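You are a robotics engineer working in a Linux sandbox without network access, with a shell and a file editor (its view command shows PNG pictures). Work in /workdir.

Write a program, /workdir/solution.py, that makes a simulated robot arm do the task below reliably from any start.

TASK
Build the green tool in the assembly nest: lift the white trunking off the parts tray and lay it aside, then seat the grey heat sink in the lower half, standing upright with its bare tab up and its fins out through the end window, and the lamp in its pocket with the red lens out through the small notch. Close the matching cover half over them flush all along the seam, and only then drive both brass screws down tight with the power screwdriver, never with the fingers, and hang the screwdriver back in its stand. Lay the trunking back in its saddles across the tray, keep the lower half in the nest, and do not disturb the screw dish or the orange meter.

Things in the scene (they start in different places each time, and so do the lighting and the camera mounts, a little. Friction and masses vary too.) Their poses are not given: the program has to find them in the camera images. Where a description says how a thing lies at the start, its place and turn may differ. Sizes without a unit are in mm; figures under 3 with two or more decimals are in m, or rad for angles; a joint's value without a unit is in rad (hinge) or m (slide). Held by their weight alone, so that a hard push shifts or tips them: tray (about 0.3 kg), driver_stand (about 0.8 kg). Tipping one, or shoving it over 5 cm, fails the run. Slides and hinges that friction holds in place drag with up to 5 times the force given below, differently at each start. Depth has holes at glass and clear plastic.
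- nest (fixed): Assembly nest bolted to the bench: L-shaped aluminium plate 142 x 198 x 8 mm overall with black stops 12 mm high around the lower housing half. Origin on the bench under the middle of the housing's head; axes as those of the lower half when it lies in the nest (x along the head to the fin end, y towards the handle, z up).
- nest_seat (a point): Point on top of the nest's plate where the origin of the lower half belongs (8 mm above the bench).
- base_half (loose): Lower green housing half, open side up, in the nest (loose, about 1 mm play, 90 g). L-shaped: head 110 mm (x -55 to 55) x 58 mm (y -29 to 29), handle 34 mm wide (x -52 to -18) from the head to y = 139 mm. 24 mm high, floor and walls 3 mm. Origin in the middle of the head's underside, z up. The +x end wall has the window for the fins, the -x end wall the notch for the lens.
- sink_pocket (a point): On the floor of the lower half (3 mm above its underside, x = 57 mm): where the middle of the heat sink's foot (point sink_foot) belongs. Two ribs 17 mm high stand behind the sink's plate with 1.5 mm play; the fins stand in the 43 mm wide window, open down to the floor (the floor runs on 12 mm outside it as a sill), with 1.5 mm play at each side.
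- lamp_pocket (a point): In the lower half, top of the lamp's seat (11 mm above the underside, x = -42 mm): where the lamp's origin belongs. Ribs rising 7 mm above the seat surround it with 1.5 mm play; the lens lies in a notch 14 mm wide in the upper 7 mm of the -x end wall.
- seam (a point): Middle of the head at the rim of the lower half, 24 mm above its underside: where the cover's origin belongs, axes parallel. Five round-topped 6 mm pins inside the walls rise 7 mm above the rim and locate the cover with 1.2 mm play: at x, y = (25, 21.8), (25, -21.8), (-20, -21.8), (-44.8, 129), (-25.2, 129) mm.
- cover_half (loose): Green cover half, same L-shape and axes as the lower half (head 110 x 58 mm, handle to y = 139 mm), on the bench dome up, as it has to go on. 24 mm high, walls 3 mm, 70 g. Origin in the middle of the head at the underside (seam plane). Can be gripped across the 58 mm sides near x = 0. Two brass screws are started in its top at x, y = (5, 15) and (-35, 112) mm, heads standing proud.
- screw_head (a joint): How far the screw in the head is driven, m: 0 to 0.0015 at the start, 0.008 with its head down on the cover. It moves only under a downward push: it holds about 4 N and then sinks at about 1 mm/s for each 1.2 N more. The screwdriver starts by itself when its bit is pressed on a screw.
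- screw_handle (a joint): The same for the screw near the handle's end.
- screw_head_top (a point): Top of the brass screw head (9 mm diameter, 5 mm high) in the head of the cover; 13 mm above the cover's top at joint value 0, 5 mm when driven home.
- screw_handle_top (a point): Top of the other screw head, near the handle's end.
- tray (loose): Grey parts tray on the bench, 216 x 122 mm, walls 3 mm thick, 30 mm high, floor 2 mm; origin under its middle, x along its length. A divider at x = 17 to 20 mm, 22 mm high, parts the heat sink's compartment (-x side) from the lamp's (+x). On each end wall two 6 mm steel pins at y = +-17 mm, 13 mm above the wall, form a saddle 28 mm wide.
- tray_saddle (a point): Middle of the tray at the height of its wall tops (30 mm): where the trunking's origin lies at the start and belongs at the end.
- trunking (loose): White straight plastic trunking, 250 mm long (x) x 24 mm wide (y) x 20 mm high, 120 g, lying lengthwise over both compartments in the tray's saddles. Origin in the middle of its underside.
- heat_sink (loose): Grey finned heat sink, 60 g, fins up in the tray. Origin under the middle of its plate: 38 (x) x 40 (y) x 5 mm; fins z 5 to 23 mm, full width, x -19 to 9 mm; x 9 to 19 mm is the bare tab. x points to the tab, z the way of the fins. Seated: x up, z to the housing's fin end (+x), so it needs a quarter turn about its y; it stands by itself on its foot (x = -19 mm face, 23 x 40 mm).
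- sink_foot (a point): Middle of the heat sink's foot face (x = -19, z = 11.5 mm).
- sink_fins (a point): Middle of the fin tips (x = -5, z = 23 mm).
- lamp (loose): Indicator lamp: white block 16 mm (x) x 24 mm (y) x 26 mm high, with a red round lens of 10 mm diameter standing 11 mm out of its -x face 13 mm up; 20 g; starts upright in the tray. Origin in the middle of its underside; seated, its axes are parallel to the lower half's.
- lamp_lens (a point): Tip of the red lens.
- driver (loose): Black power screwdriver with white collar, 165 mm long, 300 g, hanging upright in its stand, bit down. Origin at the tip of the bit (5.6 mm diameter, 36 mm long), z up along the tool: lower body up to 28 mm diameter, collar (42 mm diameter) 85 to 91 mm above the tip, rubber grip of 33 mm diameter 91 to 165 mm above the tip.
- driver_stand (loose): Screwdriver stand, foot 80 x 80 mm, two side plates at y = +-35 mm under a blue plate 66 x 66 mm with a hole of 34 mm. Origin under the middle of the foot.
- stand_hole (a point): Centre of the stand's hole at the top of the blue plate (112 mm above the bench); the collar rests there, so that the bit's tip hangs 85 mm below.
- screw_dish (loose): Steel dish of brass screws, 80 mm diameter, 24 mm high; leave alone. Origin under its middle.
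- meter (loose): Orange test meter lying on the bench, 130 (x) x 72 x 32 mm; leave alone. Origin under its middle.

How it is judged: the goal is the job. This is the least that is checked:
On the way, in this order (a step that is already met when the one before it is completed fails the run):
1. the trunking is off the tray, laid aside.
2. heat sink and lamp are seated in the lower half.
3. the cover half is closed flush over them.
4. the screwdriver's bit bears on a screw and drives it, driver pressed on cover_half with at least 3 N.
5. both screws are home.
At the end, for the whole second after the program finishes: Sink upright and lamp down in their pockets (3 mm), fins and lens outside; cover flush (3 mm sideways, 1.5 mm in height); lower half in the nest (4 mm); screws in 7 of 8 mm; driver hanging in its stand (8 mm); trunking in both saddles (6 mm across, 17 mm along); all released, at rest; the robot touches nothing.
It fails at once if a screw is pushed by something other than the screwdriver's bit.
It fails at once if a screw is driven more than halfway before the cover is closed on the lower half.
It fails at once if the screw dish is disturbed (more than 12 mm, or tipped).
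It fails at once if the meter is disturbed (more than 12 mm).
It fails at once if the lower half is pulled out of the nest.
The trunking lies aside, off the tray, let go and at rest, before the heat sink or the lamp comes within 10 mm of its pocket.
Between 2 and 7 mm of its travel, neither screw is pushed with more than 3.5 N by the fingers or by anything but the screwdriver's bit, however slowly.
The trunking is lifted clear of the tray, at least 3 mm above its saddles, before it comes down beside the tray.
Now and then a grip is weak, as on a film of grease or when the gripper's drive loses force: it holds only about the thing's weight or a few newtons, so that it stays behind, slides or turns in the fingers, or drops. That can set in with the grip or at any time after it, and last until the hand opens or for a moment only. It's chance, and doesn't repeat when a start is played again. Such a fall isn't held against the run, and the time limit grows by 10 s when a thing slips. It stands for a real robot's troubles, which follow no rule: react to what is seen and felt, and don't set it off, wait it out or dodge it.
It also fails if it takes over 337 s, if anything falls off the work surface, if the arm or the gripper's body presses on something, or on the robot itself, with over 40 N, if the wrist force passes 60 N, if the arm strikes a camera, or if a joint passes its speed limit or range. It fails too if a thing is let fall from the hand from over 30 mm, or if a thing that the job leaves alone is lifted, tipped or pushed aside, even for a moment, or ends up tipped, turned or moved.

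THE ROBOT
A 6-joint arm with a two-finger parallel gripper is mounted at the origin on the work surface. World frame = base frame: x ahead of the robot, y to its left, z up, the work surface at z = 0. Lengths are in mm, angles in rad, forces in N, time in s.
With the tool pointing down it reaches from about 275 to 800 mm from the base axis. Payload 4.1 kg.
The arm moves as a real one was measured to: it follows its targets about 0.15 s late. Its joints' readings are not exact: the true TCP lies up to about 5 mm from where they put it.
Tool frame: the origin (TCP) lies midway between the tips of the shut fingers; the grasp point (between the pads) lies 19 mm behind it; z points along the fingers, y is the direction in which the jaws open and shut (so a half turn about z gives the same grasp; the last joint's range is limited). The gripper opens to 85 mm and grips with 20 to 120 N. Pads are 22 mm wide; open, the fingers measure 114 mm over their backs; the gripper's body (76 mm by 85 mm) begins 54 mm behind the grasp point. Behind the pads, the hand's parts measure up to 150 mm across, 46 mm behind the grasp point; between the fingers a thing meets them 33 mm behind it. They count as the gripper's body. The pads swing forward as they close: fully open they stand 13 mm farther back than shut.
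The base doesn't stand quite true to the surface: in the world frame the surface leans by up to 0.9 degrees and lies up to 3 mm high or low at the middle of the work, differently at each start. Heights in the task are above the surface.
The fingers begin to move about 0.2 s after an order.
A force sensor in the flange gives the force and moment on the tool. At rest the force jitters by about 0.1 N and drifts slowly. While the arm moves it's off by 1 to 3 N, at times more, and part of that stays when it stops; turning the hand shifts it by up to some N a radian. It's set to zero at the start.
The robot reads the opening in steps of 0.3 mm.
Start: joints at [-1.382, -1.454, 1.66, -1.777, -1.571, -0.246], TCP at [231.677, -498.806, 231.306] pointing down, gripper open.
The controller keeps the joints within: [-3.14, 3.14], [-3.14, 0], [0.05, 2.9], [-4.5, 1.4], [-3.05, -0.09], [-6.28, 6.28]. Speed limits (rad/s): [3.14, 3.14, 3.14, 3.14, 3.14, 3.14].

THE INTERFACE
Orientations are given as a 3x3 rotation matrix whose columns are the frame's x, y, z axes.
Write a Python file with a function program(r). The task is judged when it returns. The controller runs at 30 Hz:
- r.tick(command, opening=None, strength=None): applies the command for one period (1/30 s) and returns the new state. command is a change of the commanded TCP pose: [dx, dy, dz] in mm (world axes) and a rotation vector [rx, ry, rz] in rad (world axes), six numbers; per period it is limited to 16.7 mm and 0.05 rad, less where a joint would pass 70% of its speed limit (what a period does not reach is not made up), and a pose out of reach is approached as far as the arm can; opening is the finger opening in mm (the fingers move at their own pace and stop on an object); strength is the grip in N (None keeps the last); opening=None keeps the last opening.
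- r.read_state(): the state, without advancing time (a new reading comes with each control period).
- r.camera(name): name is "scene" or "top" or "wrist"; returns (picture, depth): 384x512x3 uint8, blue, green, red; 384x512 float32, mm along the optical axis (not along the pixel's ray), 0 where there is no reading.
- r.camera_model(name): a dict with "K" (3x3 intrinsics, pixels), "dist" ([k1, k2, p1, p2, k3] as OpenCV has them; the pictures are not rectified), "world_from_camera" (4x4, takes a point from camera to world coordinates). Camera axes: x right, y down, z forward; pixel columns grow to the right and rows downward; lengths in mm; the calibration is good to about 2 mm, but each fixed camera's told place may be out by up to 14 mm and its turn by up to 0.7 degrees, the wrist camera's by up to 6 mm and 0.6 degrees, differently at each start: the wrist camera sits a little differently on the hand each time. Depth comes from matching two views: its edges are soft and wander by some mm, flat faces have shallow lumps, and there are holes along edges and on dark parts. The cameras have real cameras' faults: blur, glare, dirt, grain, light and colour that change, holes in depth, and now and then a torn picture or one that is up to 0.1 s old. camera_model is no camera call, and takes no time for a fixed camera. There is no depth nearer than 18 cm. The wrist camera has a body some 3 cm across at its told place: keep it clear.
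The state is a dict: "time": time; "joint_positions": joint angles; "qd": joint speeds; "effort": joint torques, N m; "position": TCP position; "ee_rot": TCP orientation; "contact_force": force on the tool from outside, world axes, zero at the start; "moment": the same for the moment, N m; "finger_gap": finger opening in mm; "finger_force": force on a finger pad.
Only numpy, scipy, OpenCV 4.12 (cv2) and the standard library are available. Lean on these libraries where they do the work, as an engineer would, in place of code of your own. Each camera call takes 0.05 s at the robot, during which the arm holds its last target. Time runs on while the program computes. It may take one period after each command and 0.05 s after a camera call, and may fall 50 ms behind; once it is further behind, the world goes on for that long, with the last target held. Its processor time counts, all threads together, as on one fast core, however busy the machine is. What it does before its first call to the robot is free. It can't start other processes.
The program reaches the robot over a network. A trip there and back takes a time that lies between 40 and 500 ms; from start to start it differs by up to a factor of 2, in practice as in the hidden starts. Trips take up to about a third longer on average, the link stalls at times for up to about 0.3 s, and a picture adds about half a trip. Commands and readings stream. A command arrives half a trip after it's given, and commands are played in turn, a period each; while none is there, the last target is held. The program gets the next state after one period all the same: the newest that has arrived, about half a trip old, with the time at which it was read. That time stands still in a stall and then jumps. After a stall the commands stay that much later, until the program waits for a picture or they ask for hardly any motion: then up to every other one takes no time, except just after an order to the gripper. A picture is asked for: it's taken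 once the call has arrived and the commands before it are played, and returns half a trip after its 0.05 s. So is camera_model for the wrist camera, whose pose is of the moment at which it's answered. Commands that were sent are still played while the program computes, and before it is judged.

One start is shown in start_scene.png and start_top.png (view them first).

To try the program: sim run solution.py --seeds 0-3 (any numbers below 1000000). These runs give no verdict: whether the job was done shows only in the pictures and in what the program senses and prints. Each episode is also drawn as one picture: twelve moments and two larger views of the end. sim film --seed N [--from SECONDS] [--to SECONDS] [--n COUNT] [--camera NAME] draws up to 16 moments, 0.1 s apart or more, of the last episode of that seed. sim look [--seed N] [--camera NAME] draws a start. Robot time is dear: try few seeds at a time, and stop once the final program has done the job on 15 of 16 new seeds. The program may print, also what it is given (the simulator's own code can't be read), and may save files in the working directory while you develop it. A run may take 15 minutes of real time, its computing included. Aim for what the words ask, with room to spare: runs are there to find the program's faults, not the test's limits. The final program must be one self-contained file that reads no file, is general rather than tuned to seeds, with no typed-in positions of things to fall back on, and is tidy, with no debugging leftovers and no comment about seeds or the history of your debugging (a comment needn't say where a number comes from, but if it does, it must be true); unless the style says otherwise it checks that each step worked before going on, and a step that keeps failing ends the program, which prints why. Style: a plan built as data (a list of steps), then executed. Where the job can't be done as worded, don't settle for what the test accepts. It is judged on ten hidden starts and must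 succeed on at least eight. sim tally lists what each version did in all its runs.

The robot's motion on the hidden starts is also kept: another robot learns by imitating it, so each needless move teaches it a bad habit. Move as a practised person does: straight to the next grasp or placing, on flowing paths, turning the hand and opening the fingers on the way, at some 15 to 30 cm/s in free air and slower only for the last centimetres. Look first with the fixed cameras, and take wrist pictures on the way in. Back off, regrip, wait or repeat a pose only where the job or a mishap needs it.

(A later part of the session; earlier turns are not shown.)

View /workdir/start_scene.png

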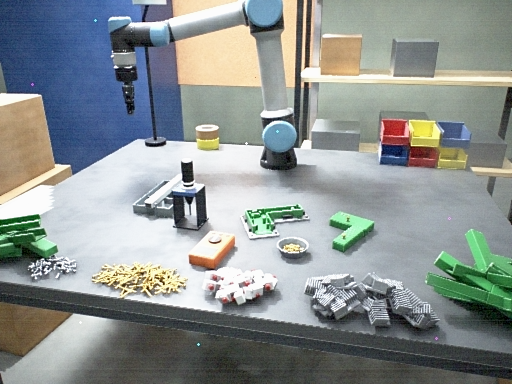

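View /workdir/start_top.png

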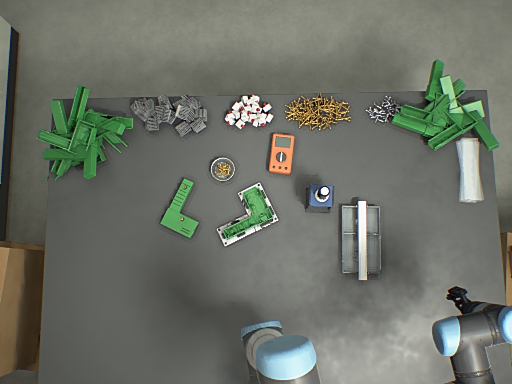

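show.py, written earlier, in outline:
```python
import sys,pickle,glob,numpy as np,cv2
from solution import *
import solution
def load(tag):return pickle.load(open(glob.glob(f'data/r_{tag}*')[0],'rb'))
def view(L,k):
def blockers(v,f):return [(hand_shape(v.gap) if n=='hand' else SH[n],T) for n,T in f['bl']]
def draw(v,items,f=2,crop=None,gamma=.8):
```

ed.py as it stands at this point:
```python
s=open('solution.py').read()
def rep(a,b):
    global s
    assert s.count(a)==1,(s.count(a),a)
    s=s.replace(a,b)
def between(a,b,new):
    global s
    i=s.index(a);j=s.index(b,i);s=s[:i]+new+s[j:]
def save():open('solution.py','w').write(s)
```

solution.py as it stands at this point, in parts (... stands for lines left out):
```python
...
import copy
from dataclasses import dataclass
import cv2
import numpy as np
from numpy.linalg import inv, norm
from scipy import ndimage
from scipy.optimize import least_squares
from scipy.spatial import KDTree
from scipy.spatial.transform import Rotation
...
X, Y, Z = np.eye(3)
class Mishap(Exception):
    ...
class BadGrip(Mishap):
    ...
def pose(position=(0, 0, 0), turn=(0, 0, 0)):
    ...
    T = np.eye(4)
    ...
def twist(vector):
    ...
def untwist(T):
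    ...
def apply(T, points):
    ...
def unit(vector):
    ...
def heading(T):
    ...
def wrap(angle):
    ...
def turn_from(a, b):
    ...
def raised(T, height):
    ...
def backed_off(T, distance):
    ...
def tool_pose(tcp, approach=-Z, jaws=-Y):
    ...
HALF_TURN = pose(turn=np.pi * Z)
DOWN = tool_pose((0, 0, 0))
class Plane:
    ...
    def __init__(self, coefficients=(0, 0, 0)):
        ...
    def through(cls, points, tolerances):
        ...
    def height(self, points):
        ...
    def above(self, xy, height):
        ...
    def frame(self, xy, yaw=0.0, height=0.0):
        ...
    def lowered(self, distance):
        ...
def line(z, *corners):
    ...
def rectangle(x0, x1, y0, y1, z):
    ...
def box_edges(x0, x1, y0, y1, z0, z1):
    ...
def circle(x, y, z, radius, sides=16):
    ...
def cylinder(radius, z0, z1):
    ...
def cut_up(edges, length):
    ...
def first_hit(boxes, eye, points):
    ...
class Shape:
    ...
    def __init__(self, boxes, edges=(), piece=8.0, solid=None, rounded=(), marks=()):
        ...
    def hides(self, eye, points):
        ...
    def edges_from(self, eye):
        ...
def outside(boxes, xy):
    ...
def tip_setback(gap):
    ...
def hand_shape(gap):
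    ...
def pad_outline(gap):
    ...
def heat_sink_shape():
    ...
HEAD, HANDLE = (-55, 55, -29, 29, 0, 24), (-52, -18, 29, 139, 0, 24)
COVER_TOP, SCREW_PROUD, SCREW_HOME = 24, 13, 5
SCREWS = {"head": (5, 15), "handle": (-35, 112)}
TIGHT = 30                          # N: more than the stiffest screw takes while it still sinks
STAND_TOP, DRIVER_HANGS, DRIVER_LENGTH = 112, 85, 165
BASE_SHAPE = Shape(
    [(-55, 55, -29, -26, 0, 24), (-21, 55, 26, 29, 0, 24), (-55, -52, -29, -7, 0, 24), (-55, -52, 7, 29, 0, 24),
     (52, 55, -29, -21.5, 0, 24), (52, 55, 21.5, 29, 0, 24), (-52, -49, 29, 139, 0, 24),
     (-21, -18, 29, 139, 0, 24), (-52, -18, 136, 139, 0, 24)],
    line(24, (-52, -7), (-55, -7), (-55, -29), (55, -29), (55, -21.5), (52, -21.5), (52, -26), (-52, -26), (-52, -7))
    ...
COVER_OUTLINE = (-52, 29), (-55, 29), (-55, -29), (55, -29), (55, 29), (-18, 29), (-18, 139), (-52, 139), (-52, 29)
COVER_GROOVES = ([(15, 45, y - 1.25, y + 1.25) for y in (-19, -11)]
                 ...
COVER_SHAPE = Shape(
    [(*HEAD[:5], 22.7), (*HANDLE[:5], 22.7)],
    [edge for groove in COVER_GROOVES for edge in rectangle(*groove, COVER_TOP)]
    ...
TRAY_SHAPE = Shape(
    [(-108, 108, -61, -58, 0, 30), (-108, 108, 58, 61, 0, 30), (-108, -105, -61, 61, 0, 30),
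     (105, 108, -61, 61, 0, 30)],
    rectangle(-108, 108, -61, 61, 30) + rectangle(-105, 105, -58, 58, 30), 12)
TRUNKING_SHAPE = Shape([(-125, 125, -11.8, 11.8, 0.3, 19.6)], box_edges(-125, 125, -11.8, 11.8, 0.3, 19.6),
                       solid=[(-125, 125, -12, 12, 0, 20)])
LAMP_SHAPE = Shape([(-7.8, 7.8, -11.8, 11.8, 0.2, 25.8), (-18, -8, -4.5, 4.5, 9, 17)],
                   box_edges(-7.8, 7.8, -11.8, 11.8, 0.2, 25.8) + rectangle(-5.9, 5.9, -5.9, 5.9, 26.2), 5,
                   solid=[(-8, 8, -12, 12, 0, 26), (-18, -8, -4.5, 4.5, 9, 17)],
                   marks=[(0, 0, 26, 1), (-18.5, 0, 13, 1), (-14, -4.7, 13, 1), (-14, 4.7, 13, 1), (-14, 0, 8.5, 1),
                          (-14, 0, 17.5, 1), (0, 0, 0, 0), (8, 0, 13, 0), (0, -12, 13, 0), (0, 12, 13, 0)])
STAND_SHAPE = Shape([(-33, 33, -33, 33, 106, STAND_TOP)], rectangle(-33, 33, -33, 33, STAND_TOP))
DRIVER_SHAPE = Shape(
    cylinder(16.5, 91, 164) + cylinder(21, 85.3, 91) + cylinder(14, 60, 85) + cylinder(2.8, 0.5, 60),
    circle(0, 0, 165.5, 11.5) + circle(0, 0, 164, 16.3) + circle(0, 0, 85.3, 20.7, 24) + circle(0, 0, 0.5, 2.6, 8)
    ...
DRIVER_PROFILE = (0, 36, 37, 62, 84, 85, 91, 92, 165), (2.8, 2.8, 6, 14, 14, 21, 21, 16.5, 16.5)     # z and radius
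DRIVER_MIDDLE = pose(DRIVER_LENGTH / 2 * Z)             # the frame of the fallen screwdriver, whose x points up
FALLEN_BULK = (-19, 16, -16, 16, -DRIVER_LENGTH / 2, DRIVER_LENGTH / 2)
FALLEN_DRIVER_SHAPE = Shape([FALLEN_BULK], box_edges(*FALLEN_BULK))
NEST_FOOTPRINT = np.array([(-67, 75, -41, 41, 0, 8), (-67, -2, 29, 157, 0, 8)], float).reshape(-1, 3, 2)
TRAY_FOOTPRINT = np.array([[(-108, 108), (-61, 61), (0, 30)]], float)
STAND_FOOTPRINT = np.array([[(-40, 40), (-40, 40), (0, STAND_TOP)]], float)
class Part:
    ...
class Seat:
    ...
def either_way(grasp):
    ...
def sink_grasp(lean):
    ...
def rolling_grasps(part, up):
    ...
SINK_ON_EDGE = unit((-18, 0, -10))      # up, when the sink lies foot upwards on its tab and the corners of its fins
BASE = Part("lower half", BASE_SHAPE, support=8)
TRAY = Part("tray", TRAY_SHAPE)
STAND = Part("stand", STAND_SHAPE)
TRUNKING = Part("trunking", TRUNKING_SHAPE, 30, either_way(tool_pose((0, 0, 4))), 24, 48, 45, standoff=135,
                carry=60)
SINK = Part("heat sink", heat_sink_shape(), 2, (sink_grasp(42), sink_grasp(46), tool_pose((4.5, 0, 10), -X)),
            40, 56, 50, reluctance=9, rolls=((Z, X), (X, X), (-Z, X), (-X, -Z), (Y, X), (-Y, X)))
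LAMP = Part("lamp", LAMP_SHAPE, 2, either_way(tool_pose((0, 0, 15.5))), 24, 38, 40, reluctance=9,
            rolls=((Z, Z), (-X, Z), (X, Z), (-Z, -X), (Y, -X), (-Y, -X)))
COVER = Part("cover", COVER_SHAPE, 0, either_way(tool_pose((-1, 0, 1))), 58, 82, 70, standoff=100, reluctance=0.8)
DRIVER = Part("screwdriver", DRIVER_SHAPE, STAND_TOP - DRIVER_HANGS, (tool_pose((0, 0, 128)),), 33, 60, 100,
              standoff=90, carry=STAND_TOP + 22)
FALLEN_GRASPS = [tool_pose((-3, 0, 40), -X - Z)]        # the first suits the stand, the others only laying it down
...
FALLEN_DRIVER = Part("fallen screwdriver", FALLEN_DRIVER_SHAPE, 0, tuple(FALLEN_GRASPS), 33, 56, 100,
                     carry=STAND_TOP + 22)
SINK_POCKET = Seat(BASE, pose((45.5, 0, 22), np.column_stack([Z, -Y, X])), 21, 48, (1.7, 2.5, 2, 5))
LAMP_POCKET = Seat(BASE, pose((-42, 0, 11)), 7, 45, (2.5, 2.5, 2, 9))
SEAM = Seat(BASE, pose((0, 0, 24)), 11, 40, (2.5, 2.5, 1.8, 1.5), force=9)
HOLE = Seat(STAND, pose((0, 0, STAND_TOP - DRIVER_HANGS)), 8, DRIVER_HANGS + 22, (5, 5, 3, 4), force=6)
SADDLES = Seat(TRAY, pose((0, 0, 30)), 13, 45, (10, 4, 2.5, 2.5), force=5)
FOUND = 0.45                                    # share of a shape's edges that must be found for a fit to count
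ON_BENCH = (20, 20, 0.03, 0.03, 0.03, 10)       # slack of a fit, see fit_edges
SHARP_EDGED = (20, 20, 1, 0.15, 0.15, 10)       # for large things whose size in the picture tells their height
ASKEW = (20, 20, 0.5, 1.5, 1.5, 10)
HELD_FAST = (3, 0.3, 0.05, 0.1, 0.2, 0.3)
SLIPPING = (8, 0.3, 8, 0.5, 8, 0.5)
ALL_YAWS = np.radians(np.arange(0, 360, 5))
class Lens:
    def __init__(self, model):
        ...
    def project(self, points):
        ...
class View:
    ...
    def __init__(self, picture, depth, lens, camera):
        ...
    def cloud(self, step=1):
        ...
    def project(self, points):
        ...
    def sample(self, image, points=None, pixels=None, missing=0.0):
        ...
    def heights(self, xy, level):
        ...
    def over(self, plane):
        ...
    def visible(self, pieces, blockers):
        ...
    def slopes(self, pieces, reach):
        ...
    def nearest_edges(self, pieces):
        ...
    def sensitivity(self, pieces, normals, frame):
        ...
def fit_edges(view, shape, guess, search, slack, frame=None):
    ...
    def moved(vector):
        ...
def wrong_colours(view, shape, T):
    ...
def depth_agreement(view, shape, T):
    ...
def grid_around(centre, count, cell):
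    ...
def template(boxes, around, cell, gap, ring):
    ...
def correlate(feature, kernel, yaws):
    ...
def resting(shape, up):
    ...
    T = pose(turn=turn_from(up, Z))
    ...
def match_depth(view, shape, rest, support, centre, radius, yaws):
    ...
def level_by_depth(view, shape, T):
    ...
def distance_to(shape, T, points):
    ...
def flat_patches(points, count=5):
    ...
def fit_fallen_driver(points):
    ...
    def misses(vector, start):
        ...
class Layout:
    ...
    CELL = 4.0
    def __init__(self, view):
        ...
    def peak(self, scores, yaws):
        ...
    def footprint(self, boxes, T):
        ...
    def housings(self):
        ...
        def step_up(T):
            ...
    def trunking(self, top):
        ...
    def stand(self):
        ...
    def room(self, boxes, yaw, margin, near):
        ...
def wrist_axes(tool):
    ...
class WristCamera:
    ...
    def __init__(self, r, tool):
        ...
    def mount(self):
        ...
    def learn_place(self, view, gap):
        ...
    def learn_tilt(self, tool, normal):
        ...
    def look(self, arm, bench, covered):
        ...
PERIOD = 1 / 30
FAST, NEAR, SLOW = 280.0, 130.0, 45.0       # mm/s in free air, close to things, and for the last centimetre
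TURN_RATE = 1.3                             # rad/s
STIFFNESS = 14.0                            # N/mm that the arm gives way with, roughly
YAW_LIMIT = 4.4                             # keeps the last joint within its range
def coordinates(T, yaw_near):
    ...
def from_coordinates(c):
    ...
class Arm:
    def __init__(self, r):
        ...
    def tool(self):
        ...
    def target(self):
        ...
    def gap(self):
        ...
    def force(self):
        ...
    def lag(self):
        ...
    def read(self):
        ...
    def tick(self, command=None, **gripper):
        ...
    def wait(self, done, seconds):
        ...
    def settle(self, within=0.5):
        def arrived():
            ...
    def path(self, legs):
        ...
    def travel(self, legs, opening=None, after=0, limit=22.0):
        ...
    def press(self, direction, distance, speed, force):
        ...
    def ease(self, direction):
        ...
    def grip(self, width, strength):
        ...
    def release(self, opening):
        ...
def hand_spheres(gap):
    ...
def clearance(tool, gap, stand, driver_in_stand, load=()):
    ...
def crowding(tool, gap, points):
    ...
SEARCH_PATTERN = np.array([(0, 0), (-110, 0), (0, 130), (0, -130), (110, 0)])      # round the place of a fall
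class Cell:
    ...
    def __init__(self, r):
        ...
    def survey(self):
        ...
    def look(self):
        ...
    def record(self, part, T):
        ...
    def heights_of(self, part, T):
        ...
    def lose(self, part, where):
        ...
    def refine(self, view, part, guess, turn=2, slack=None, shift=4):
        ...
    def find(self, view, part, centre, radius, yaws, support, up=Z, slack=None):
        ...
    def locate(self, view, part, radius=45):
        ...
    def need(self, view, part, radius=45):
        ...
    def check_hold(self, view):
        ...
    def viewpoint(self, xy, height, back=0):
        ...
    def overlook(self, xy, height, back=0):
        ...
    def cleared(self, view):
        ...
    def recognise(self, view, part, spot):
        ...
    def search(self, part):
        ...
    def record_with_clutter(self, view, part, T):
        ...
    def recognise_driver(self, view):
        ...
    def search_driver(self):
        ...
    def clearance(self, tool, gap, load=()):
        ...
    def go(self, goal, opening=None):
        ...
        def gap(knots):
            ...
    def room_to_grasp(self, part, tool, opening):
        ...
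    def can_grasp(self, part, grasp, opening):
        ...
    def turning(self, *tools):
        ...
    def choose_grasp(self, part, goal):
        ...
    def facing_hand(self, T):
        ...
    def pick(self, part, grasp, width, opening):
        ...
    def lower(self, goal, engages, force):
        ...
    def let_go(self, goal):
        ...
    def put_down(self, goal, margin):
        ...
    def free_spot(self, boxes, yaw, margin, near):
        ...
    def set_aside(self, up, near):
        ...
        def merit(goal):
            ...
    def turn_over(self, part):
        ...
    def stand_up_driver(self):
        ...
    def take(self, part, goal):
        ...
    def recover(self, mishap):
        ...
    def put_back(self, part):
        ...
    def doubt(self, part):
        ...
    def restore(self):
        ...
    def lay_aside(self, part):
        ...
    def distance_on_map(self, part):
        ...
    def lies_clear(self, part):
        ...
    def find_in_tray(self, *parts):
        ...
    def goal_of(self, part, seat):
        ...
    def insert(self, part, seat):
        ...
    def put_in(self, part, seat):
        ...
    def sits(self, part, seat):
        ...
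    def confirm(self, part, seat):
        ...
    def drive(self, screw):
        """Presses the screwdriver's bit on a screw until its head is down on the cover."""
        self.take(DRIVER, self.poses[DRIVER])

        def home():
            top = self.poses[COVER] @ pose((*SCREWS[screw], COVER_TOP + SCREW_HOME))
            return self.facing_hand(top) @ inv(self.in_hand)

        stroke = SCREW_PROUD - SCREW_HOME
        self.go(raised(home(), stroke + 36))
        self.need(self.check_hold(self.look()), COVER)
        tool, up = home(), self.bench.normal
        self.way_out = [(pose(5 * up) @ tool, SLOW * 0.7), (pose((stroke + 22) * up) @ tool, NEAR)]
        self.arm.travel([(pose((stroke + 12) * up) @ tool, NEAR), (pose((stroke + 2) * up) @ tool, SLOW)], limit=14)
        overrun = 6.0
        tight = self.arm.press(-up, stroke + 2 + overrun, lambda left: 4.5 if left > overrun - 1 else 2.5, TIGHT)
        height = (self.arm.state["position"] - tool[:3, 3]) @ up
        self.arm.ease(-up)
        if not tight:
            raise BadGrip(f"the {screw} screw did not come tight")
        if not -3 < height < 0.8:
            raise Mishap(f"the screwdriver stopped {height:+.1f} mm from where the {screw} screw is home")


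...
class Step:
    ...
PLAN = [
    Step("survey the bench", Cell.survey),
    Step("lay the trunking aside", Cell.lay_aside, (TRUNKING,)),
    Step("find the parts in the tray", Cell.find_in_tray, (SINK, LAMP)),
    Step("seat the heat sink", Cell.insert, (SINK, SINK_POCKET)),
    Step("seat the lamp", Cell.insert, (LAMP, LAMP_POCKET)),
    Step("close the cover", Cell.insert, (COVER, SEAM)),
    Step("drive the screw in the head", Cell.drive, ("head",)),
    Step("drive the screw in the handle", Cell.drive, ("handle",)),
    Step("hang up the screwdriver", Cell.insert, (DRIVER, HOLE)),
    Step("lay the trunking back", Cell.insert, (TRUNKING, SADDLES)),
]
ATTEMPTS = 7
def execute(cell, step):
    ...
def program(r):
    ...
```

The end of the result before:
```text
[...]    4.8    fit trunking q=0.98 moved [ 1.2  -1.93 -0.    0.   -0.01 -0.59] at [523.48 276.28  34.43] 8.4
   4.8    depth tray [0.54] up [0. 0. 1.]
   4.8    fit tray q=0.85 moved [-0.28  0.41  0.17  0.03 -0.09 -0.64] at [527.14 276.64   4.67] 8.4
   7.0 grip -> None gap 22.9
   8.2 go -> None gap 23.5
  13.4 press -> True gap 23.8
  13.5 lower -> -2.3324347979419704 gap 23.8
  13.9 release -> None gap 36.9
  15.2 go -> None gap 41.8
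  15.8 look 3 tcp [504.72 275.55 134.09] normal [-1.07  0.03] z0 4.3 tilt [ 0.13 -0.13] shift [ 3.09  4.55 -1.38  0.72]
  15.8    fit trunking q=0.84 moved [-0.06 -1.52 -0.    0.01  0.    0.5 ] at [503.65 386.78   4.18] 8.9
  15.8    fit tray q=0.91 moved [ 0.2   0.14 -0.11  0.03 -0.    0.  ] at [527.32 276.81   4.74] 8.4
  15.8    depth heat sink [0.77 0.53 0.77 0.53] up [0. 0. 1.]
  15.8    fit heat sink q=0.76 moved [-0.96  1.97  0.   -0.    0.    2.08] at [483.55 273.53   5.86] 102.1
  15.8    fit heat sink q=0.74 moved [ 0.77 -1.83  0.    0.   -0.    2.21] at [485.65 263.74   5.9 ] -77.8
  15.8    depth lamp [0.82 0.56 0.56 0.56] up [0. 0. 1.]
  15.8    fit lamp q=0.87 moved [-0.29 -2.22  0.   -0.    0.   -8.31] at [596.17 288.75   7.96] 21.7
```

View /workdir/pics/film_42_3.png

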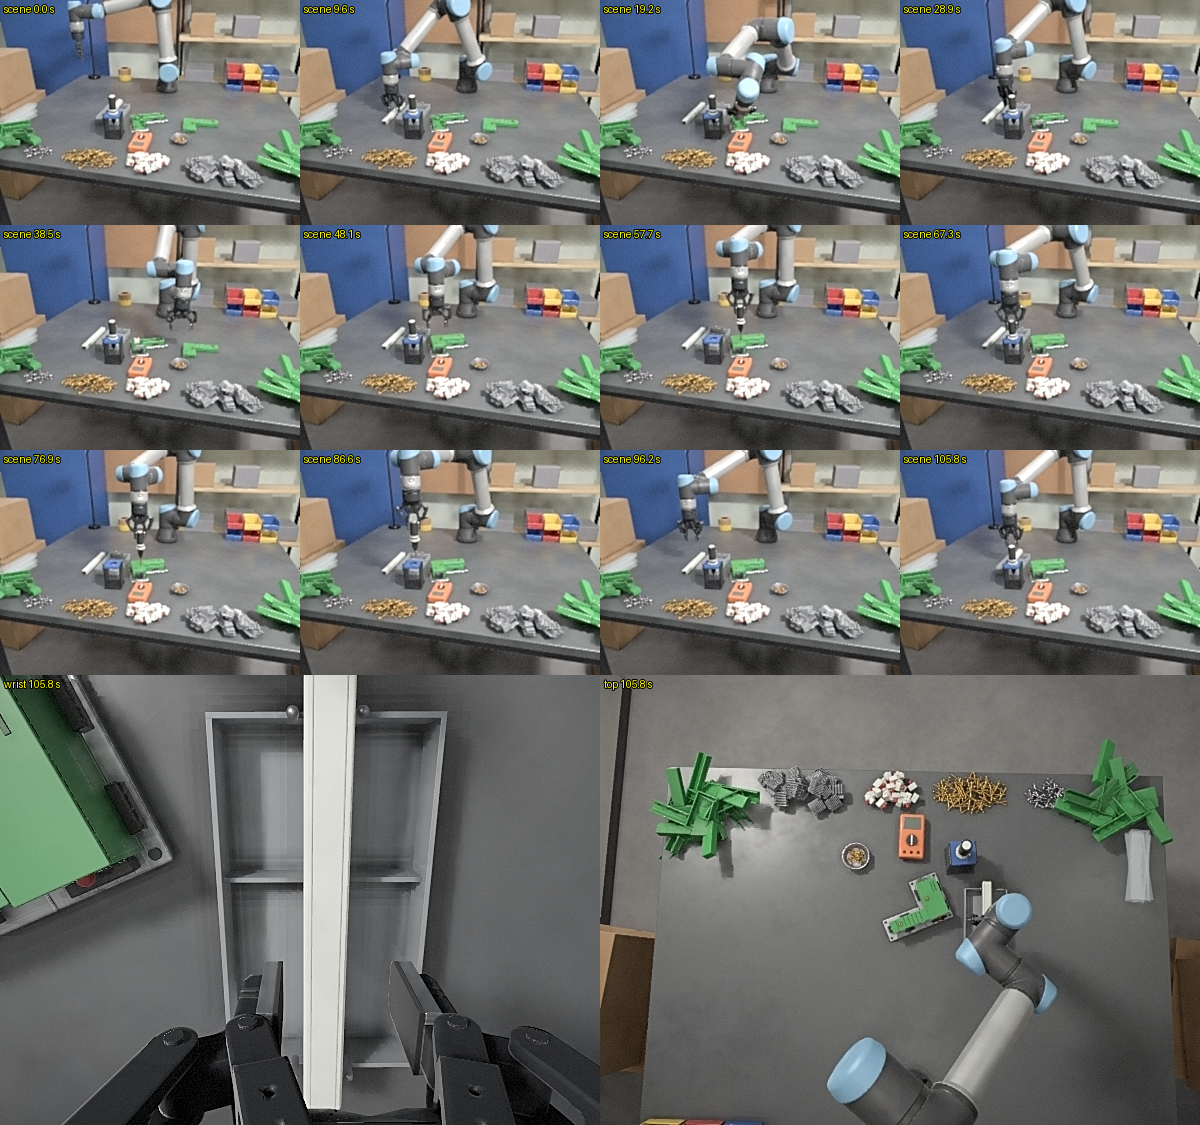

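```bash
cd /workdir && cat > t5.py <<'E'
from show import *
import re
for f in sorted(glob.glob('data/r_*')):
    L=pickle.load(open(f,'rb'));K=L['ticks']
    for e in L['ev']:
        if 'drive ->' in e:
            t=float(e.split()[0]);k=K[(K[:,0]>t-4.2)&(K[:,0]<t+.3)]
            base=np.median(k[:12,12]);z=k[:,9];F=k[:,12]-base;zend=z.min()
            print(f[7:12],e.split()[3][:5],'F at mm above end',[round(float(np.median(F[abs(z-zend-h)<.4])),1) if (abs(z-zend-h)<.4).any() else None for h in (8,7,6,5,4,3,2,1)],'max',F.max().round(1),'abs',norm(k[:,10:13],axis=1).max().round(1))
E
python3 t5.py
```

```bash
cd /workdir && cat > t5.py <<'E'
from show import *
for f in sorted(glob.glob('data/r_*')):
    L=pickle.load(open(f,'rb'));K=L['ticks']
    for e in L['ev']:
        if 'press -> True gap 31' in e:
            t=float(e.split()[0]);k=K[(K[:,0]>t-3.6)&(K[:,0]<t+.3)]
            base=np.median(k[:12,12]);z=k[:,9];F=k[:,12]-base;zend=z.min()
            if F.max()>20:print(f[7:12],'F at mm above end',[round(float(np.median(F[abs(z-zend-h)<.4])),1) if (abs(z-zend-h)<.4).any() else None for h in (9,8,7,6,5,4,3,2,1)],'max',F.max().round(1),'abs',norm(k[:,10:13],axis=1).max().round(1))
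E
python3 t5.py
```

```text
18399 F at mm above end [3.0, 15.6, 17.3, 17.4, 17.5, 17.5, 17.4, 17.6, 17.3] max 28.1 abs 25.5
18399 F at mm above end [2.0, 10.0, 11.0, 11.3, 11.5, 11.5, 11.4, 11.3, 11.9] max 26.8 abs 24.1
19242 F at mm above end [0.3, 8.2, 16.3, 17.5, 18.0, 18.2, 18.0, 17.9, 17.6] max 33.3 abs 30.8
19242 F at mm above end [5.8, 9.4, 9.5, 10.0, 10.1, 10.0, 10.0, 9.9, 15.1] max 32.8 abs 30.8
19248 F at mm above end [0.8, 10.2, 11.6, 12.2, 12.3, 12.5, 12.3, 12.0, 15.1] max 32.1 abs 30.8
19248 F at mm above end [0.1, 8.9, 16.4, 17.1, 17.4, 17.5, 17.5, 17.8, 17.4] max 33.3 abs 31.7
19389 F at mm above end [0.4, 6.2, 14.3, 15.1, 15.7, 15.6, 15.6, 15.5, 16.8] max 32.9 abs 31.1
19389 F at mm above end [10.8, 17.1, 17.8, 18.2, 18.4, 18.3, 18.2, 18.1, 18.4] max 34.0 abs 31.8
19449 F at mm above end [-0.0, 13.8, 17.2, 17.4, 17.6, 17.3, 17.7, 17.5, 17.4] max 33.5 abs 32.4
19449 F at mm above end [0.3, 13.2, 14.8, 15.1, 14.9, 14.8, 15.2, 15.2, 16.3] max 34.4 abs 33.1
23072 F at mm above end [7.4, 14.5, 15.6, 15.6, 15.6, 15.4, 15.5, 15.4, 16.1] max 33.4 abs 31.5
23072 F at mm above end [0.1, 2.7, 15.1, 16.8, 17.3, 17.7, 17.2, 17.1, 16.9] max 32.7 abs 30.9
23082 F at mm above end [7.1, 16.4, 17.2, 17.5, 17.2, 17.6, 18.0, 17.4, 16.3] max 32.6 abs 29.7
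23082 F at mm above end [-0.4, 3.7, 12.9, 14.0, 14.3, 14.8, 14.8, 14.5, 14.7] max 32.2 abs 29.7
23150 F at mm above end [0.4, 14.0, 16.8, 17.2, 17.6, 17.8, 17.5, 17.6, 17.8] max 33.5 abs 33.6
23150 F at mm above end [0.7, 9.0, 10.2, 10.6, 10.6, 10.8, 10.5, 10.9, 15.5] max 32.8 abs 33.3
23152 F at mm above end [0.3, 0.5, 0.2, 0.3, 0.3, 0.5, 0.4, 0.5, 12.3] max 32.2 abs 29.8
23152 F at mm above end [0.1, 6.3, 16.6, 17.4, 17.8, 17.6, 17.3, 15.4, 14.9] max 35.6 abs 33.0
```

```bash
cd /workdir && cat > e1.py <<'E'
from ed import *
rep('''        if not tight:
''','''        if not tight:
            self.in_hand = pose(height * Z) @ self.in_hand      # it has slid back in the fingers by at least this
''')
save()
E
python3 e1.py; sed -n '/^# ---.* the work/,$p' solution.py
```

```text
# ---------------------------------------------------------------------------------------------------- the work

SEARCH_PATTERN = np.array([(0, 0), (-110, 0), (0, 130), (0, -130), (110, 0)])      # round the place of a fall


class Cell:
    """What is known about the bench, and the skills that the plan is made of."""

    def __init__(self, r):
        self.r, self.arm = r, Arm(r)
        self.camera = WristCamera(r, self.arm.tool)
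        self.bench, self.layout = Plane(), None
        self.top_error = np.zeros(2)            # from the top camera's places to the wrist camera's
        self.poses = {}
        self.measured = {}                      # for the parts seen by the wrist camera: the bench as it then seemed
        self.lost = {}                          # for the parts that have gone astray: where they were last
        self.clutter = {}                       # for those found again: the points seen around them
        self.lay_at = {}                        # for the parts taken from the bench: where they lay
        self.seated = {}                        # the parts that have been seen to sit in their seats, with those
        self.doubtful = {}                      # the same for those that a mishap may have knocked out since
        self.held, self.in_hand = None, None
        self.tray_view = None
        self.way_out = []                       # legs that take the hand clear before it goes anywhere else

    # Looking

    def survey(self):
        model = self.r.camera_model("top")
        self.layout = layout = Layout(View(*self.r.camera("top"), Lens(model), model["world_from_camera"]))
        (base, cover), trunking, stand = layout.housings(), layout.trunking(50), layout.stand()
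        layout.taken |= (layout.footprint(NEST_FOOTPRINT, base) < 0) | (layout.footprint(TRAY_FOOTPRINT, trunking) < 0)
        rough = {BASE: base, COVER: cover, TRUNKING: trunking, TRAY: trunking, STAND: stand, DRIVER: stand}
        self.poses = {part: raised(T, part.support) for part, T in rough.items()}
        self.look()

    def look(self):
        covered = [(NEST_FOOTPRINT, self.poses[BASE]), (TRAY_FOOTPRINT, self.poses[TRAY])]
        view = self.camera.look(self.arm, self.bench, covered)
        self.bench = view.bench
        view.blockers += [(part.shape, view.tool @ self.in_hand if part is self.held else self.poses[part])
                          for part in self.measured if part not in self.lost]
        return view

    def record(self, part, T):
        """Notes a measured pose. The first sight of a thing also corrects those known from the top camera only."""
        if part not in self.measured and part in self.poses:
            shift = T[:2, 3] - self.poses[part][:2, 3]
            self.top_error += shift * (part is TRUNKING)
            for other in self.poses.keys() - self.measured.keys():
                self.poses[other] = self.bench.frame(self.poses[other][:2, 3] + shift, heading(self.poses[other]),
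                                                     other.support)
        self.poses[part], self.measured[part] = T, self.bench

    def heights_of(self, part, T):
        """How far above the bench the corners of a part lie."""
        return self.bench.height(apply(T, part.shape.corners))

    def lose(self, part, where):
        """Notes that a part has to be searched for, and recognised afresh, before it is taken again."""
        self.lost[DRIVER if part is FALLEN_DRIVER else part] = where
        self.seated.pop(part, None)

    def refine(self, view, part, guess, turn=2, slack=None, shift=4):
        """Fits the edges of a part that lies nearly as guessed. Returns its pose and the quality of the fit."""
        upright = view.bench.frame(guess[:2, 3], heading(guess), view.bench.height(guess[:3, 3]))
        slack = slack or (SHARP_EDGED if part in (BASE, TRAY, COVER) else ON_BENCH)
        return fit_edges(view, part.shape, guess, {0: shift, 1: shift, 5: turn}, slack, upright)

    def find(self, view, part, centre, radius, yaws, support, up=Z, slack=None):
        """Looks for a part by its depth, then its edges. Returns a score, 0 if it is not found, and the pose."""
        rest = np.eye(4) if np.array_equal(up, Z) else resting(part.shape, up)
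        matches = match_depth(view, part.shape, rest, support, centre[:2], radius, yaws)
        found = [(0, None)]
        for score, guess in matches:
            if score > max(0.2, max(score for score, _ in matches) - 0.15):
                turn, shift = 5 if len(yaws) > 30 else 2, 9 if up is SINK_ON_EDGE else 4
                T, quality = self.refine(view, part, guess, turn, slack, shift)
                if quality > FOUND:
                    score += quality + depth_agreement(view, part.shape, T) - wrong_colours(view, part.shape, T) / 2
                    found.append((score, T))
        return max(found, key=lambda match: match[0])

    def locate(self, view, part, radius=45):
        """Measures a part that is known, at least roughly, to be in view; tells whether it is there."""
        guess, support, score = self.poses[part], part.support, 0
        if part in self.measured:
            xy, then = guess[:2, 3], self.measured[part]
            guess = view.bench.frame(xy) @ inv(then.frame(xy)) @ guess
            support = view.bench.height(guess[:3, 3])
            T, quality = self.refine(view, part, guess)
            score = quality * (quality > FOUND)
        if not score and guess[2, 2] > 0.999:
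            yaws = heading(guess) + np.radians(np.arange(-45, 45, 3) if part is STAND else np.arange(-9, 10, 1.5))
            score, T = self.find(view, part, guess[:, 3], radius, yaws, support)
        if score:
            self.record(part, T)
            view.blockers.append((part.shape, T))
        return score > 0

    def need(self, view, part, radius=45):
        """Like locate, with a second picture if the first is spoilt. Returns the view that was good."""
        if not self.locate(view, part, radius):
            view = self.look()
            if not self.locate(view, part, radius):
                if part.grasps:
                    self.lose(part, self.poses[part][:3, 3])
                raise Mishap(f"the {part.name} is not where it should be")
        return view

    def check_hold(self, view):
        """Measures how the held part sits in the fingers. Returns the view that was good.

        How far a part is from the camera shows only vaguely, so that is left as gripped unless it has moved.
        """
        shape, before = self.held.shape, self.in_hand
        for last_try in (False, True):
            expected = view.tool @ before
            T, quality = fit_edges(view, shape, expected, {0: 2, 1: 0.5}, HELD_FAST, view.tool)
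            free, better = fit_edges(view, shape, expected, {0: 4, 2: 5, 4: 5}, SLIPPING, view.tool)
            if max(quality, better) < 0.55:
                starts = [view.tool @ twist(np.array([0, 0, z, 0, pitch, 0])) @ before
                          for z in (-12, 0, 12) for pitch in np.arange(-30, 31, 10)]
                free, better = max((fit_edges(view, shape, start, {0: 8, 2: 7, 4: 6}, SLIPPING, view.tool)
                                    for start in starts), key=lambda fit: fit[1])
                better *= better > 0.6
            moved = self.arm.shaken or quality < 0.52 or norm((T - expected)[:3, 3]) > 0.9
            if better > quality + 0.1 * (not moved) and (moved or norm(untwist(inv(T) @ free)) > 8):
                T, quality = free, better
            if quality > FOUND:
                self.in_hand, self.arm.shaken = inv(view.tool) @ T, False
                slip = untwist(self.in_hand @ inv(before))
                if norm(slip[:3]) > 5 or norm(slip[3:]) > 6:
                    raise BadGrip(f"the {self.held.name} has slid {norm(slip[:3]):.0f} mm and turned "
                                  f"{norm(slip[3:]):.0f} degrees in the fingers")
                return view
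            if last_try:
                raise BadGrip(f"the {self.held.name} is not to be seen where it was gripped")
            view = self.look()

    def viewpoint(self, xy, height, back=0):
        """Where the wrist camera has the point in the middle of its picture, or further back."""
        tool = self.bench.frame(xy, self.arm.command[3], height) @ pose((0.25 * height - 40 - back, 0, 0)) @ DOWN
        tool[:2, 3] = unit(tool[:2, 3]) * np.clip(norm(tool[:2, 3]), 300, 750)
        return tool

    def overlook(self, xy, height, back=0):
        self.go(self.viewpoint(xy, height, back))
        return self.look()

    def cleared(self, view):
        """The view with the known things taken out of its depth, so that only what has gone astray stands out."""
        points, valid = view.cloud()
        heights = view.bench.height(points)
        raised_up = valid & (heights > 4)
        points, heights = points[raised_up], heights[raised_up]
        known = [distance_to(shape, T, points) < 4 for shape, T in view.blockers[1:]]
        known += [(outside(footprint, apply(inv(self.poses[host]), points)[:, :2]) < 4) & (heights < top)
                  for host, footprint, top in ((BASE, NEST_FOOTPRINT, 22), (STAND, STAND_FOOTPRINT, STAND_TOP + 4))]
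        view, eye = view.over(view.bench), view.bench.height(view.camera[:3, 3])
        view.depth = view.depth.copy()
        view.depth[raised_up] *= eye / (eye - heights * np.any(known, 0))
        return view

    def recognise(self, view, part, spot):
        """Looks for a part near the spot: first lying flat, on any side, then propped up on something."""
        view, sides = self.cleared(view), [up for up, _ in part.rolls] or [Z]
        floors = ((TRAY, TRAY_FOOTPRINT, part.support), (BASE, NEST_FOOTPRINT, 11))
        supports = {0} | {height for host, footprint, height in floors
                          if outside(footprint, apply(inv(self.poses[host]), (*spot, 0))[:2]) < 60}
        found = [self.find(view, part, spot, 110, ALL_YAWS, support, up) for support in supports
                 for up in sides + [SINK_ON_EDGE] * (part is SINK)]
        if max(score for score, _ in found) < 2.05:
            points, valid = view.cloud(2)
            points = points[valid & (view.bench.height(points) > 7) & (norm(points[..., :2] - spot, axis=2) < 130)]
            reach = min(norm(np.ptp(part.shape.corners, axis=0)) * 0.6, 130)
            for plane, middle in flat_patches(points):
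                for up in sides:
                    under = view.over(plane.lowered(np.ptp(part.shape.corners @ up)))
                    score, T = self.find(under, part, middle, reach, ALL_YAWS, 0, up, ASKEW)
                    if score and view.bench.height(apply(T, part.shape.corners)).min() > -4:
                        found.append((score - 0.1, T))
        return max(found, key=lambda match: match[0])

    def search(self, part):
        """Finds a part that has fallen or shifted."""
        sightings = []
        for offset in SEARCH_PATTERN:
            spot = self.lost[part][:2] + offset
            near_stand = norm(spot - self.poses[STAND][:2, 3]) < 180
            view = self.overlook(spot, 140 if part.rolls and not near_stand else 240)
            sightings.append((*self.recognise(view, part, spot), view))
            if sightings[-1][0] > 1.7:
                break
        score, T, view = max(sightings, key=lambda sighting: sighting[0])
        if score < 1.3:
            raise Mishap(f"the {part.name} cannot be found")
        del self.lost[part]
        self.record_with_clutter(view, part, T)

    def record_with_clutter(self, view, part, T):
        points, valid = view.cloud(2)
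        self.clutter[part] = points[valid][distance_to(part.shape, T, points[valid]) > (4 if part.rolls else 7)]
        self.record(part, T)

    def recognise_driver(self, view):
        """Fits the screwdriver to each long, colourless lump in the depth that no known thing accounts for."""
        points, strange = self.cleared(view).cloud(2)
        strange &= (view.bench.height(points) > 12) & (norm(points[..., :2], axis=2) > 200)
        strange &= np.ptp(view.picture[::2, ::2], axis=2) < 45
        labels, count = ndimage.label(ndimage.binary_closing(strange))
        lumps = [points[strange & (labels == label)] for label in range(1, count + 1)]
        fits = [fit_fallen_driver(lump) for lump in lumps if len(lump) > 120 and norm(np.ptp(lump, axis=0)) > 60]
        return max(fits, key=lambda fit: fit[0], default=(0, None))

    def search_driver(self):
        """Finds the screwdriver after a fall, then measures it from straight above."""
        for offset in SEARCH_PATTERN:
            score, T = self.recognise_driver(self.overlook(self.lost[DRIVER][:2] + 1.5 * offset, 250, back=60))
            if score > 0.4:
                view = self.overlook(T[:2, 3], 230, back=50)
                score, T = self.recognise_driver(view)
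                if score > 0.68:
                    return self.record_with_clutter(view, FALLEN_DRIVER, T)
        raise Mishap("the screwdriver cannot be found")

    # Moving

    def clearance(self, tool, gap, load=()):
        driver_in_stand = self.held is not DRIVER and DRIVER not in self.lost
        return clearance(tool, gap, self.poses[STAND], driver_in_stand, load)

    def go(self, goal, opening=None):
        """Leaves the last place and travels to the goal by the shortest way that keeps clear of the stand."""
        legs, self.way_out = self.way_out, []
        start = coordinates(legs[-1][0], self.arm.command[3]) if legs else self.arm.command
        end = coordinates(goal, start[3])
        load = apply(self.in_hand, self.held.shape.pieces[::3, 0]) if self.held else ()

        def gap(knots):
            samples = np.vstack([np.linspace(a, b, 14) for a, b in zip(knots, knots[1:])])
            return min(self.clearance(from_coordinates(c), max(self.arm.gap, opening or 0), load) for c in samples)

        wanted = min(30, gap([start] * 2) - 4, gap([end] * 2) - 4)
        vias, level = np.linspace(start, end, 5)[1:4], np.zeros((3, 6))
        level[:, 2] = max(start[2], end[2]) - vias[:, 2]
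        detours = [np.r_[size * way, 0, 0, 0] for size in (40, 80, 130, 190) for way in (Z, -X, 0.75 * (Z - X))]
        routes = [[start, end], [start, (vias + level)[1], end]]
        routes += [[start, *(vias + level + detour)[::2], end] for detour in detours]
        route = next((knots for knots in routes if gap(knots) >= wanted), None) or max(routes, key=gap)
        self.arm.travel(legs + [(from_coordinates(c), FAST) for c in route[1:]], opening, len(legs))

    def room_to_grasp(self, part, tool, opening):
        return min(self.clearance(T, opening) for T in (tool, backed_off(tool, part.standoff)))

    def can_grasp(self, part, grasp, opening):
        tool = self.poses[part] @ grasp
        return (tool[2, 2] < -0.62 and self.room_to_grasp(part, tool, opening) > 4
                and crowding(tool, opening, self.clutter.get(part, np.zeros((0, 3)))) < 12)
< truncated lines 259-305 >
...wer(self, goal, engages, force):
        """Lowers the held part until it bears. Returns how far above the goal it came to rest."""
        tool, up = goal @ inv(self.in_hand), self.bench.normal
        above = (self.arm.command[:3] - tool[:3, 3]) @ up
        engages = min(engages + 14 * self.arm.shaken, above - 14)
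        self.way_out = [(pose(above * up) @ tool, NEAR)]
        self.arm.travel([(pose((engages + 12) * up) @ tool, NEAR), (pose((engages + 2) * up) @ tool, SLOW)], limit=14)
        overrun = 3.5       # a part in a weak grip slides back in the fingers without being felt
        self.arm.press(-up, engages + 2 + overrun, lambda left: 14 if left > overrun + 1.5 else 4, force)
        height = (self.arm.state["position"] - tool[:3, 3]) @ up
        self.arm.ease(-up)
        return height

    def let_go(self, goal):
        """Opens the fingers round the part, which stays at the goal."""
        part, tool = self.held, self.arm.target
        self.held = None
        self.record(part, goal)
        self.arm.release(self.arm.gap + min(part.opening - part.width, 18))
        top = apply(goal, part.shape.corners)[:, 2].max() - tool[2, 3]
        self.way_out = [(raised(tool, 10), SLOW * 1.5), (raised(tool, max(top, 0) + 22), NEAR * 1.2)]

    def put_down(self, goal, margin):
        """Carries the held part to a place that it is to rest on, and leaves it there."""
        lowest = self.heights_of(self.held, goal).min()
        self.go(raised(goal, max(self.held.carry - lowest, margin + 20)) @ inv(self.in_hand))
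        self.lower(goal, margin, 4.0)
        self.let_go(goal)

    def free_spot(self, boxes, yaw, margin, near):
        xy = self.layout.room(boxes, yaw, margin, near - self.top_error)
        return self.bench.frame(xy + self.top_error, yaw)

    def set_aside(self, up, near):
        """Puts the part in the hand on a free spot with the given side up, turned to suit the next grasp."""
        part, grasp = self.held, inv(self.in_hand)
        spot, rest = self.free_spot(np.array([[(-20, 20)] * 3], float), 0, 75, near), resting(part.shape, up)
        following = part.grasps[:1]
        if (rest @ following[0])[2, 2] > -0.6:
            following = either_way(next(rolling_grasps(part, up))[1])

        def merit(goal):
            room = max(self.room_to_grasp(part, goal @ g, part.opening) for g in following)
            return min(40, room, self.room_to_grasp(part, goal @ grasp, part.opening)) - self.turning(goal @ grasp)

        self.put_down(max((spot @ pose(turn=yaw * Z) @ rest for yaw in ALL_YAWS[::6]), key=merit), 8)
        self.lose(part, spot[:3, 3])

    def turn_over(self, part):
        """Moves a small part that cannot be taken as it lies into the open, turning a better side up if it can."""
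        T = self.poses[part]
        for next_up, way, width in rolling_grasps(part, T[2, :3]):
            grasps = sorted(either_way(way), key=lambda grasp: self.turning(T @ grasp))
            for grasp, opening in [(grasp, width + spare) for spare in (14, 7) for grasp in grasps]:
                if self.can_grasp(part, grasp, opening):
                    self.pick(part, grasp, width, opening)
                    return self.set_aside(next_up, T[:2, 3])
        raise Mishap(f"there is no room for the fingers round the {part.name}")

    def stand_up_driver(self):
        """Hangs the fallen screwdriver in its stand; if it lies awkwardly for that, lays it in the open first."""
        part, leaning = FALLEN_DRIVER, FALLEN_DRIVER.grasps[0]
        self.measured.pop(part, None)
        self.search_driver()
        grasps = [leaning, *sorted(part.grasps[1:], key=lambda grasp: self.turning(self.poses[part] @ grasp))]
        grasp = next((grasp for grasp in grasps if self.can_grasp(part, grasp, part.opening)), None)
        if grasp is None:
            raise Mishap(f"there is no room for the fingers round the {part.name}")
        self.pick(part, grasp, part.width, part.opening)
        if grasp is not leaning:
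            return self.set_aside(X, self.poses[part][:2, 3])
        goals = [self.poses[STAND] @ HOLE.place @ DRIVER_MIDDLE @ pose(turn=yaw * Z) for yaw in ALL_YAWS[::6]]
        goal = min(goals, key=lambda goal: self.turning(goal @ grasp) + 9 * any(
            self.clearance(raised(goal @ grasp, height), part.opening) < 0 for height in (0, part.carry)))
        self.put_down(goal, 30)
        self.way_out.append((raised(self.way_out[-1][0], 45), NEAR))
        del self.measured[part], self.lost[DRIVER]
        self.record(DRIVER, goal @ inv(DRIVER_MIDDLE))

    def take(self, part, goal):
        """Gets the part into the hand with a grasp that suits the goal."""
        for _ in range(4):
            if self.held is part:
                return
            if part is DRIVER and part in self.lost:
                self.stand_up_driver()
                continue
            if part in self.lost:
                self.search(part)
            grasp = self.choose_grasp(part, goal)
            if grasp is not None:
                self.pick(part, grasp, part.width, part.opening)
            elif part.rolls:
                self.turn_over(part)
            else:
                self.pick(part, min(part.grasps, key=lambda g: -self.clearance(self.poses[part] @ g, part.opening)),
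                          part.width, part.opening - 10)
        if self.held is not part:
            raise Mishap(f"the {part.name} cannot be grasped as it lies")

    def recover(self, mishap):
        """Makes the hand ready to try again, and puts right what the mishap has undone."""
        part = self.held
        if part and not self.arm.holding:
            self.held, self.way_out = None, [(raised(self.arm.target, 25), NEAR)]
            self.arm.release(part.opening)
            middle = part.shape.corners.mean(0)
            now, before = apply(self.arm.tool @ self.in_hand, middle), apply(self.poses[part], middle)
            if norm((now - before)[:2]) > 20 or part is FALLEN_DRIVER:
                self.lose(part, now)
                self.doubt(part)
        elif part and isinstance(mishap, BadGrip):
            self.doubt(part)
            self.put_back(part)
        elif not part and (self.arm.state["finger_force"] > 0.5 or self.arm.gap < 15):
            self.arm.release(min(self.arm.gap + 20, 85))
        self.restore()

    def put_back(self, part):
        """Puts the part in the hand where it can be taken again."""
        if part is DRIVER:
            self.put_down(self.goal_of(part, HOLE), 30)
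        elif part.rolls:
            up = max((up for up, _ in part.rolls), key=lambda up: -self.in_hand[2, :3] @ up + 0.15 * up[0])
            self.set_aside(up, self.arm.command[:2])
        else:
            self.put_down(self.lay_at[part], 15)

    def doubt(self, part):
        if part in (LAMP, COVER) and norm(self.arm.command[:2] - self.poses[BASE][:2, 3]) < 200:
            self.doubtful.update(self.seated)

    def restore(self):
        """Looks at the parts that a mishap may have knocked out of their seats, and seats them again if so."""
        if self.doubtful and COVER in self.lost:
            self.search(COVER)
        if self.doubtful and COVER in self.measured and self.bench.height(self.poses[COVER][:3, 3]) > 6:
            if self.sits(COVER, SEAM):
                return self.doubtful.clear()
            self.take(COVER, self.lay_at[COVER])
            self.put_back(COVER)
        for part, seat in list(self.doubtful.items()):
            self.insert(part, seat)
            del self.doubtful[part]

    # Steps

    def lay_aside(self, part):
        """Takes the trunking off the tray, lays it on the bench and checks that it lies there."""
        if part in self.lost:
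            self.search(part)
        if not self.lies_clear(part):
            self.take(part, self.poses[part])
            self.put_down(self.free_spot(part.shape.boxes, heading(self.poses[part]), 36, self.poses[TRAY][:2, 3]), 5)
        self.tray_view = self.overlook(self.poses[TRAY][:2, 3] - (15, 0), 130)
        if norm((self.poses[part] - self.poses[TRAY])[:2, 3]) < 150:
            self.tray_view = self.need(self.tray_view, part)
        if not self.lies_clear(part):
            raise Mishap(f"the {part.name} does not lie free on the bench")
        self.layout.taken |= self.distance_on_map(part) < 0

    def distance_on_map(self, part):
        return self.layout.footprint(part.shape.solid, pose((*-self.top_error, 0)) @ self.poses[part])

    def lies_clear(self, part):
        flat = self.heights_of(part, self.poses[part]).max() < np.ptp(part.shape.corners[:, 2]) + 5
        return flat and not self.layout.taken[self.distance_on_map(part) < 15].any()

    def find_in_tray(self, *parts):
        view, self.tray_view = self.tray_view or self.look(), None
        view = self.need(view, TRAY)
        for part in parts:
            score, T = self.find(view, part, self.poses[TRAY][:, 3], 100, ALL_YAWS, part.support)
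            if score:
                self.record(part, T)
            else:
                self.lose(part, self.poses[TRAY][:3, 3])

    def goal_of(self, part, seat):
        goal = self.poses[seat.host] @ seat.place
        if part is DRIVER:
            return self.facing_hand(goal)
        if part is TRUNKING and goal[:3, 0] @ self.poses[part][:3, 0] < 0:
            return goal @ HALF_TURN
        return goal

    def insert(self, part, seat):
        """Takes a part, puts it in its seat and checks that it sits there."""
        if part in self.lost and part is not DRIVER:
            self.search(part)
        if self.held is part or not self.sits(part, seat):
            self.take(part, self.goal_of(part, seat))
            self.put_in(part, seat)
            self.go(raised(self.arm.target, seat.hover if part is SINK else 78))
        else:
            top = self.heights_of(part, self.poses[part]).max()
            self.go(self.viewpoint(self.poses[part][:2, 3], top + 80))
        self.confirm(part, seat)

    def put_in(self, part, seat):
        """Measures the held part and its seat from just above, lowers it in and lets go."""
        for _ in range(2):
            self.go(raised(self.goal_of(part, seat), seat.hover) @ inv(self.in_hand))
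            view = self.check_hold(self.look())
            if part is not COVER:
                self.need(view, seat.host)
            height = self.lower(self.goal_of(part, seat), seat.engages, seat.force)
            if height < 2.5:
                return self.let_go(self.goal_of(part, seat))
        raise BadGrip(f"the {part.name} catches {height:.1f} mm above its seat")

    def sits(self, part, seat):
        """Whether the part, as last measured, is in its seat."""
        T, axes = self.poses[part], self.poses[seat.host][:3, :3]
        goal = self.goal_of(part, seat)
        turn = np.degrees(norm(np.cross(T[:3, 2], goal[:3, 2]))) if part is DRIVER else norm(untwist(inv(goal) @ T)[3:])
        return part not in self.lost and (abs(np.r_[(T - goal)[:3, 3] @ axes, turn]) < seat.tolerance).all()

    def confirm(self, part, seat):
        """Checks by picture and depth that a part sits in its seat."""
        for _ in range(2):
            view = self.look()
            if part is not COVER:
                self.locate(view, seat.host)
            goal = self.goal_of(part, seat)
            frame, levelled = pose(goal[:3, 3], self.poses[seat.host][:3, :3]), level_by_depth(view, part.shape, goal)
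            if levelled is None:
                T, quality = fit_edges(view, part.shape, goal, {0: 4, 1: 3, 2: 5}, (3, 3, 3, 2, 2, 5), frame)
            else:
                T, quality = fit_edges(view, part.shape, levelled, {0: 4, 1: 4, 5: 1 + seat.tolerance[3] / 2},
                                       (3, 3, 0.05, 0.05, 0.05, 5), frame)
            if quality > FOUND:
                self.record(part, T)
                if self.sits(part, seat):
                    self.seated[part] = seat
                    return
        if quality <= FOUND:
            self.lose(part, goal[:3, 3])
        raise Mishap(f"the {part.name} does not sit in its place")

    def drive(self, screw):
        """Presses the screwdriver's bit on a screw until its head is down on the cover."""
        self.take(DRIVER, self.poses[DRIVER])

        def home():
            top = self.poses[COVER] @ pose((*SCREWS[screw], COVER_TOP + SCREW_HOME))
            return self.facing_hand(top) @ inv(self.in_hand)

        stroke = SCREW_PROUD - SCREW_HOME
        self.go(raised(home(), stroke + 36))
        self.need(self.check_hold(self.look()), COVER)
        tool, up = home(), self.bench.normal
        self.way_out = [(pose(5 * up) @ tool, SLOW * 0.7), (pose((stroke + 22) * up) @ tool, NEAR)]
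        self.arm.travel([(pose((stroke + 12) * up) @ tool, NEAR), (pose((stroke + 2) * up) @ tool, SLOW)], limit=14)
        overrun = 6.0
        tight = self.arm.press(-up, stroke + 2 + overrun, lambda left: 4.5 if left > overrun - 1 else 2.5, TIGHT)
        height = (self.arm.state["position"] - tool[:3, 3]) @ up
        self.arm.ease(-up)
        if not tight:
            self.in_hand = pose(height * Z) @ self.in_hand      # it has slid back in the fingers by at least this
            raise BadGrip(f"the {screw} screw did not come tight")
        if not -3 < height < 0.8:
            raise Mishap(f"the screwdriver stopped {height:+.1f} mm from where the {screw} screw is home")


@dataclass(frozen=True)
class Step:
    name: str
    skill: object
    arguments: tuple = ()


PLAN = [
    Step("survey the bench", Cell.survey),
    Step("lay the trunking aside", Cell.lay_aside, (TRUNKING,)),
    Step("find the parts in the tray", Cell.find_in_tray, (SINK, LAMP)),
    Step("seat the heat sink", Cell.insert, (SINK, SINK_POCKET)),
    Step("seat the lamp", Cell.insert, (LAMP, LAMP_POCKET)),
    Step("close the cover", Cell.insert, (COVER, SEAM)),
    Step("drive the screw in the head", Cell.drive, ("head",)),
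    Step("drive the screw in the handle", Cell.drive, ("handle",)),
    Step("hang up the screwdriver", Cell.insert, (DRIVER, HOLE)),
    Step("lay the trunking back", Cell.insert, (TRUNKING, SADDLES)),
]
ATTEMPTS = 7


def execute(cell, step):
    """Carries out a step, recovering from mishaps; tells whether it worked."""
    trouble = None
    for _ in range(ATTEMPTS):
        try:
            if trouble:
                cell.recover(trouble)
            step.skill(cell, *step.arguments)
            print(f"{cell.arm.state['time']:6.1f} s  done: {step.name}")
            return True
        except Mishap as mishap:
            trouble = mishap
            print(f"{cell.arm.state['time']:6.1f} s  {step.name}: {mishap}")
    return False


def program(r):
    cell = Cell(r)
    for step in PLAN:
        if not execute(cell, step):
            print(f"Stopped: could not {step.name} in {ATTEMPTS} attempts.")
            return
    print("The tool is assembled.")
```

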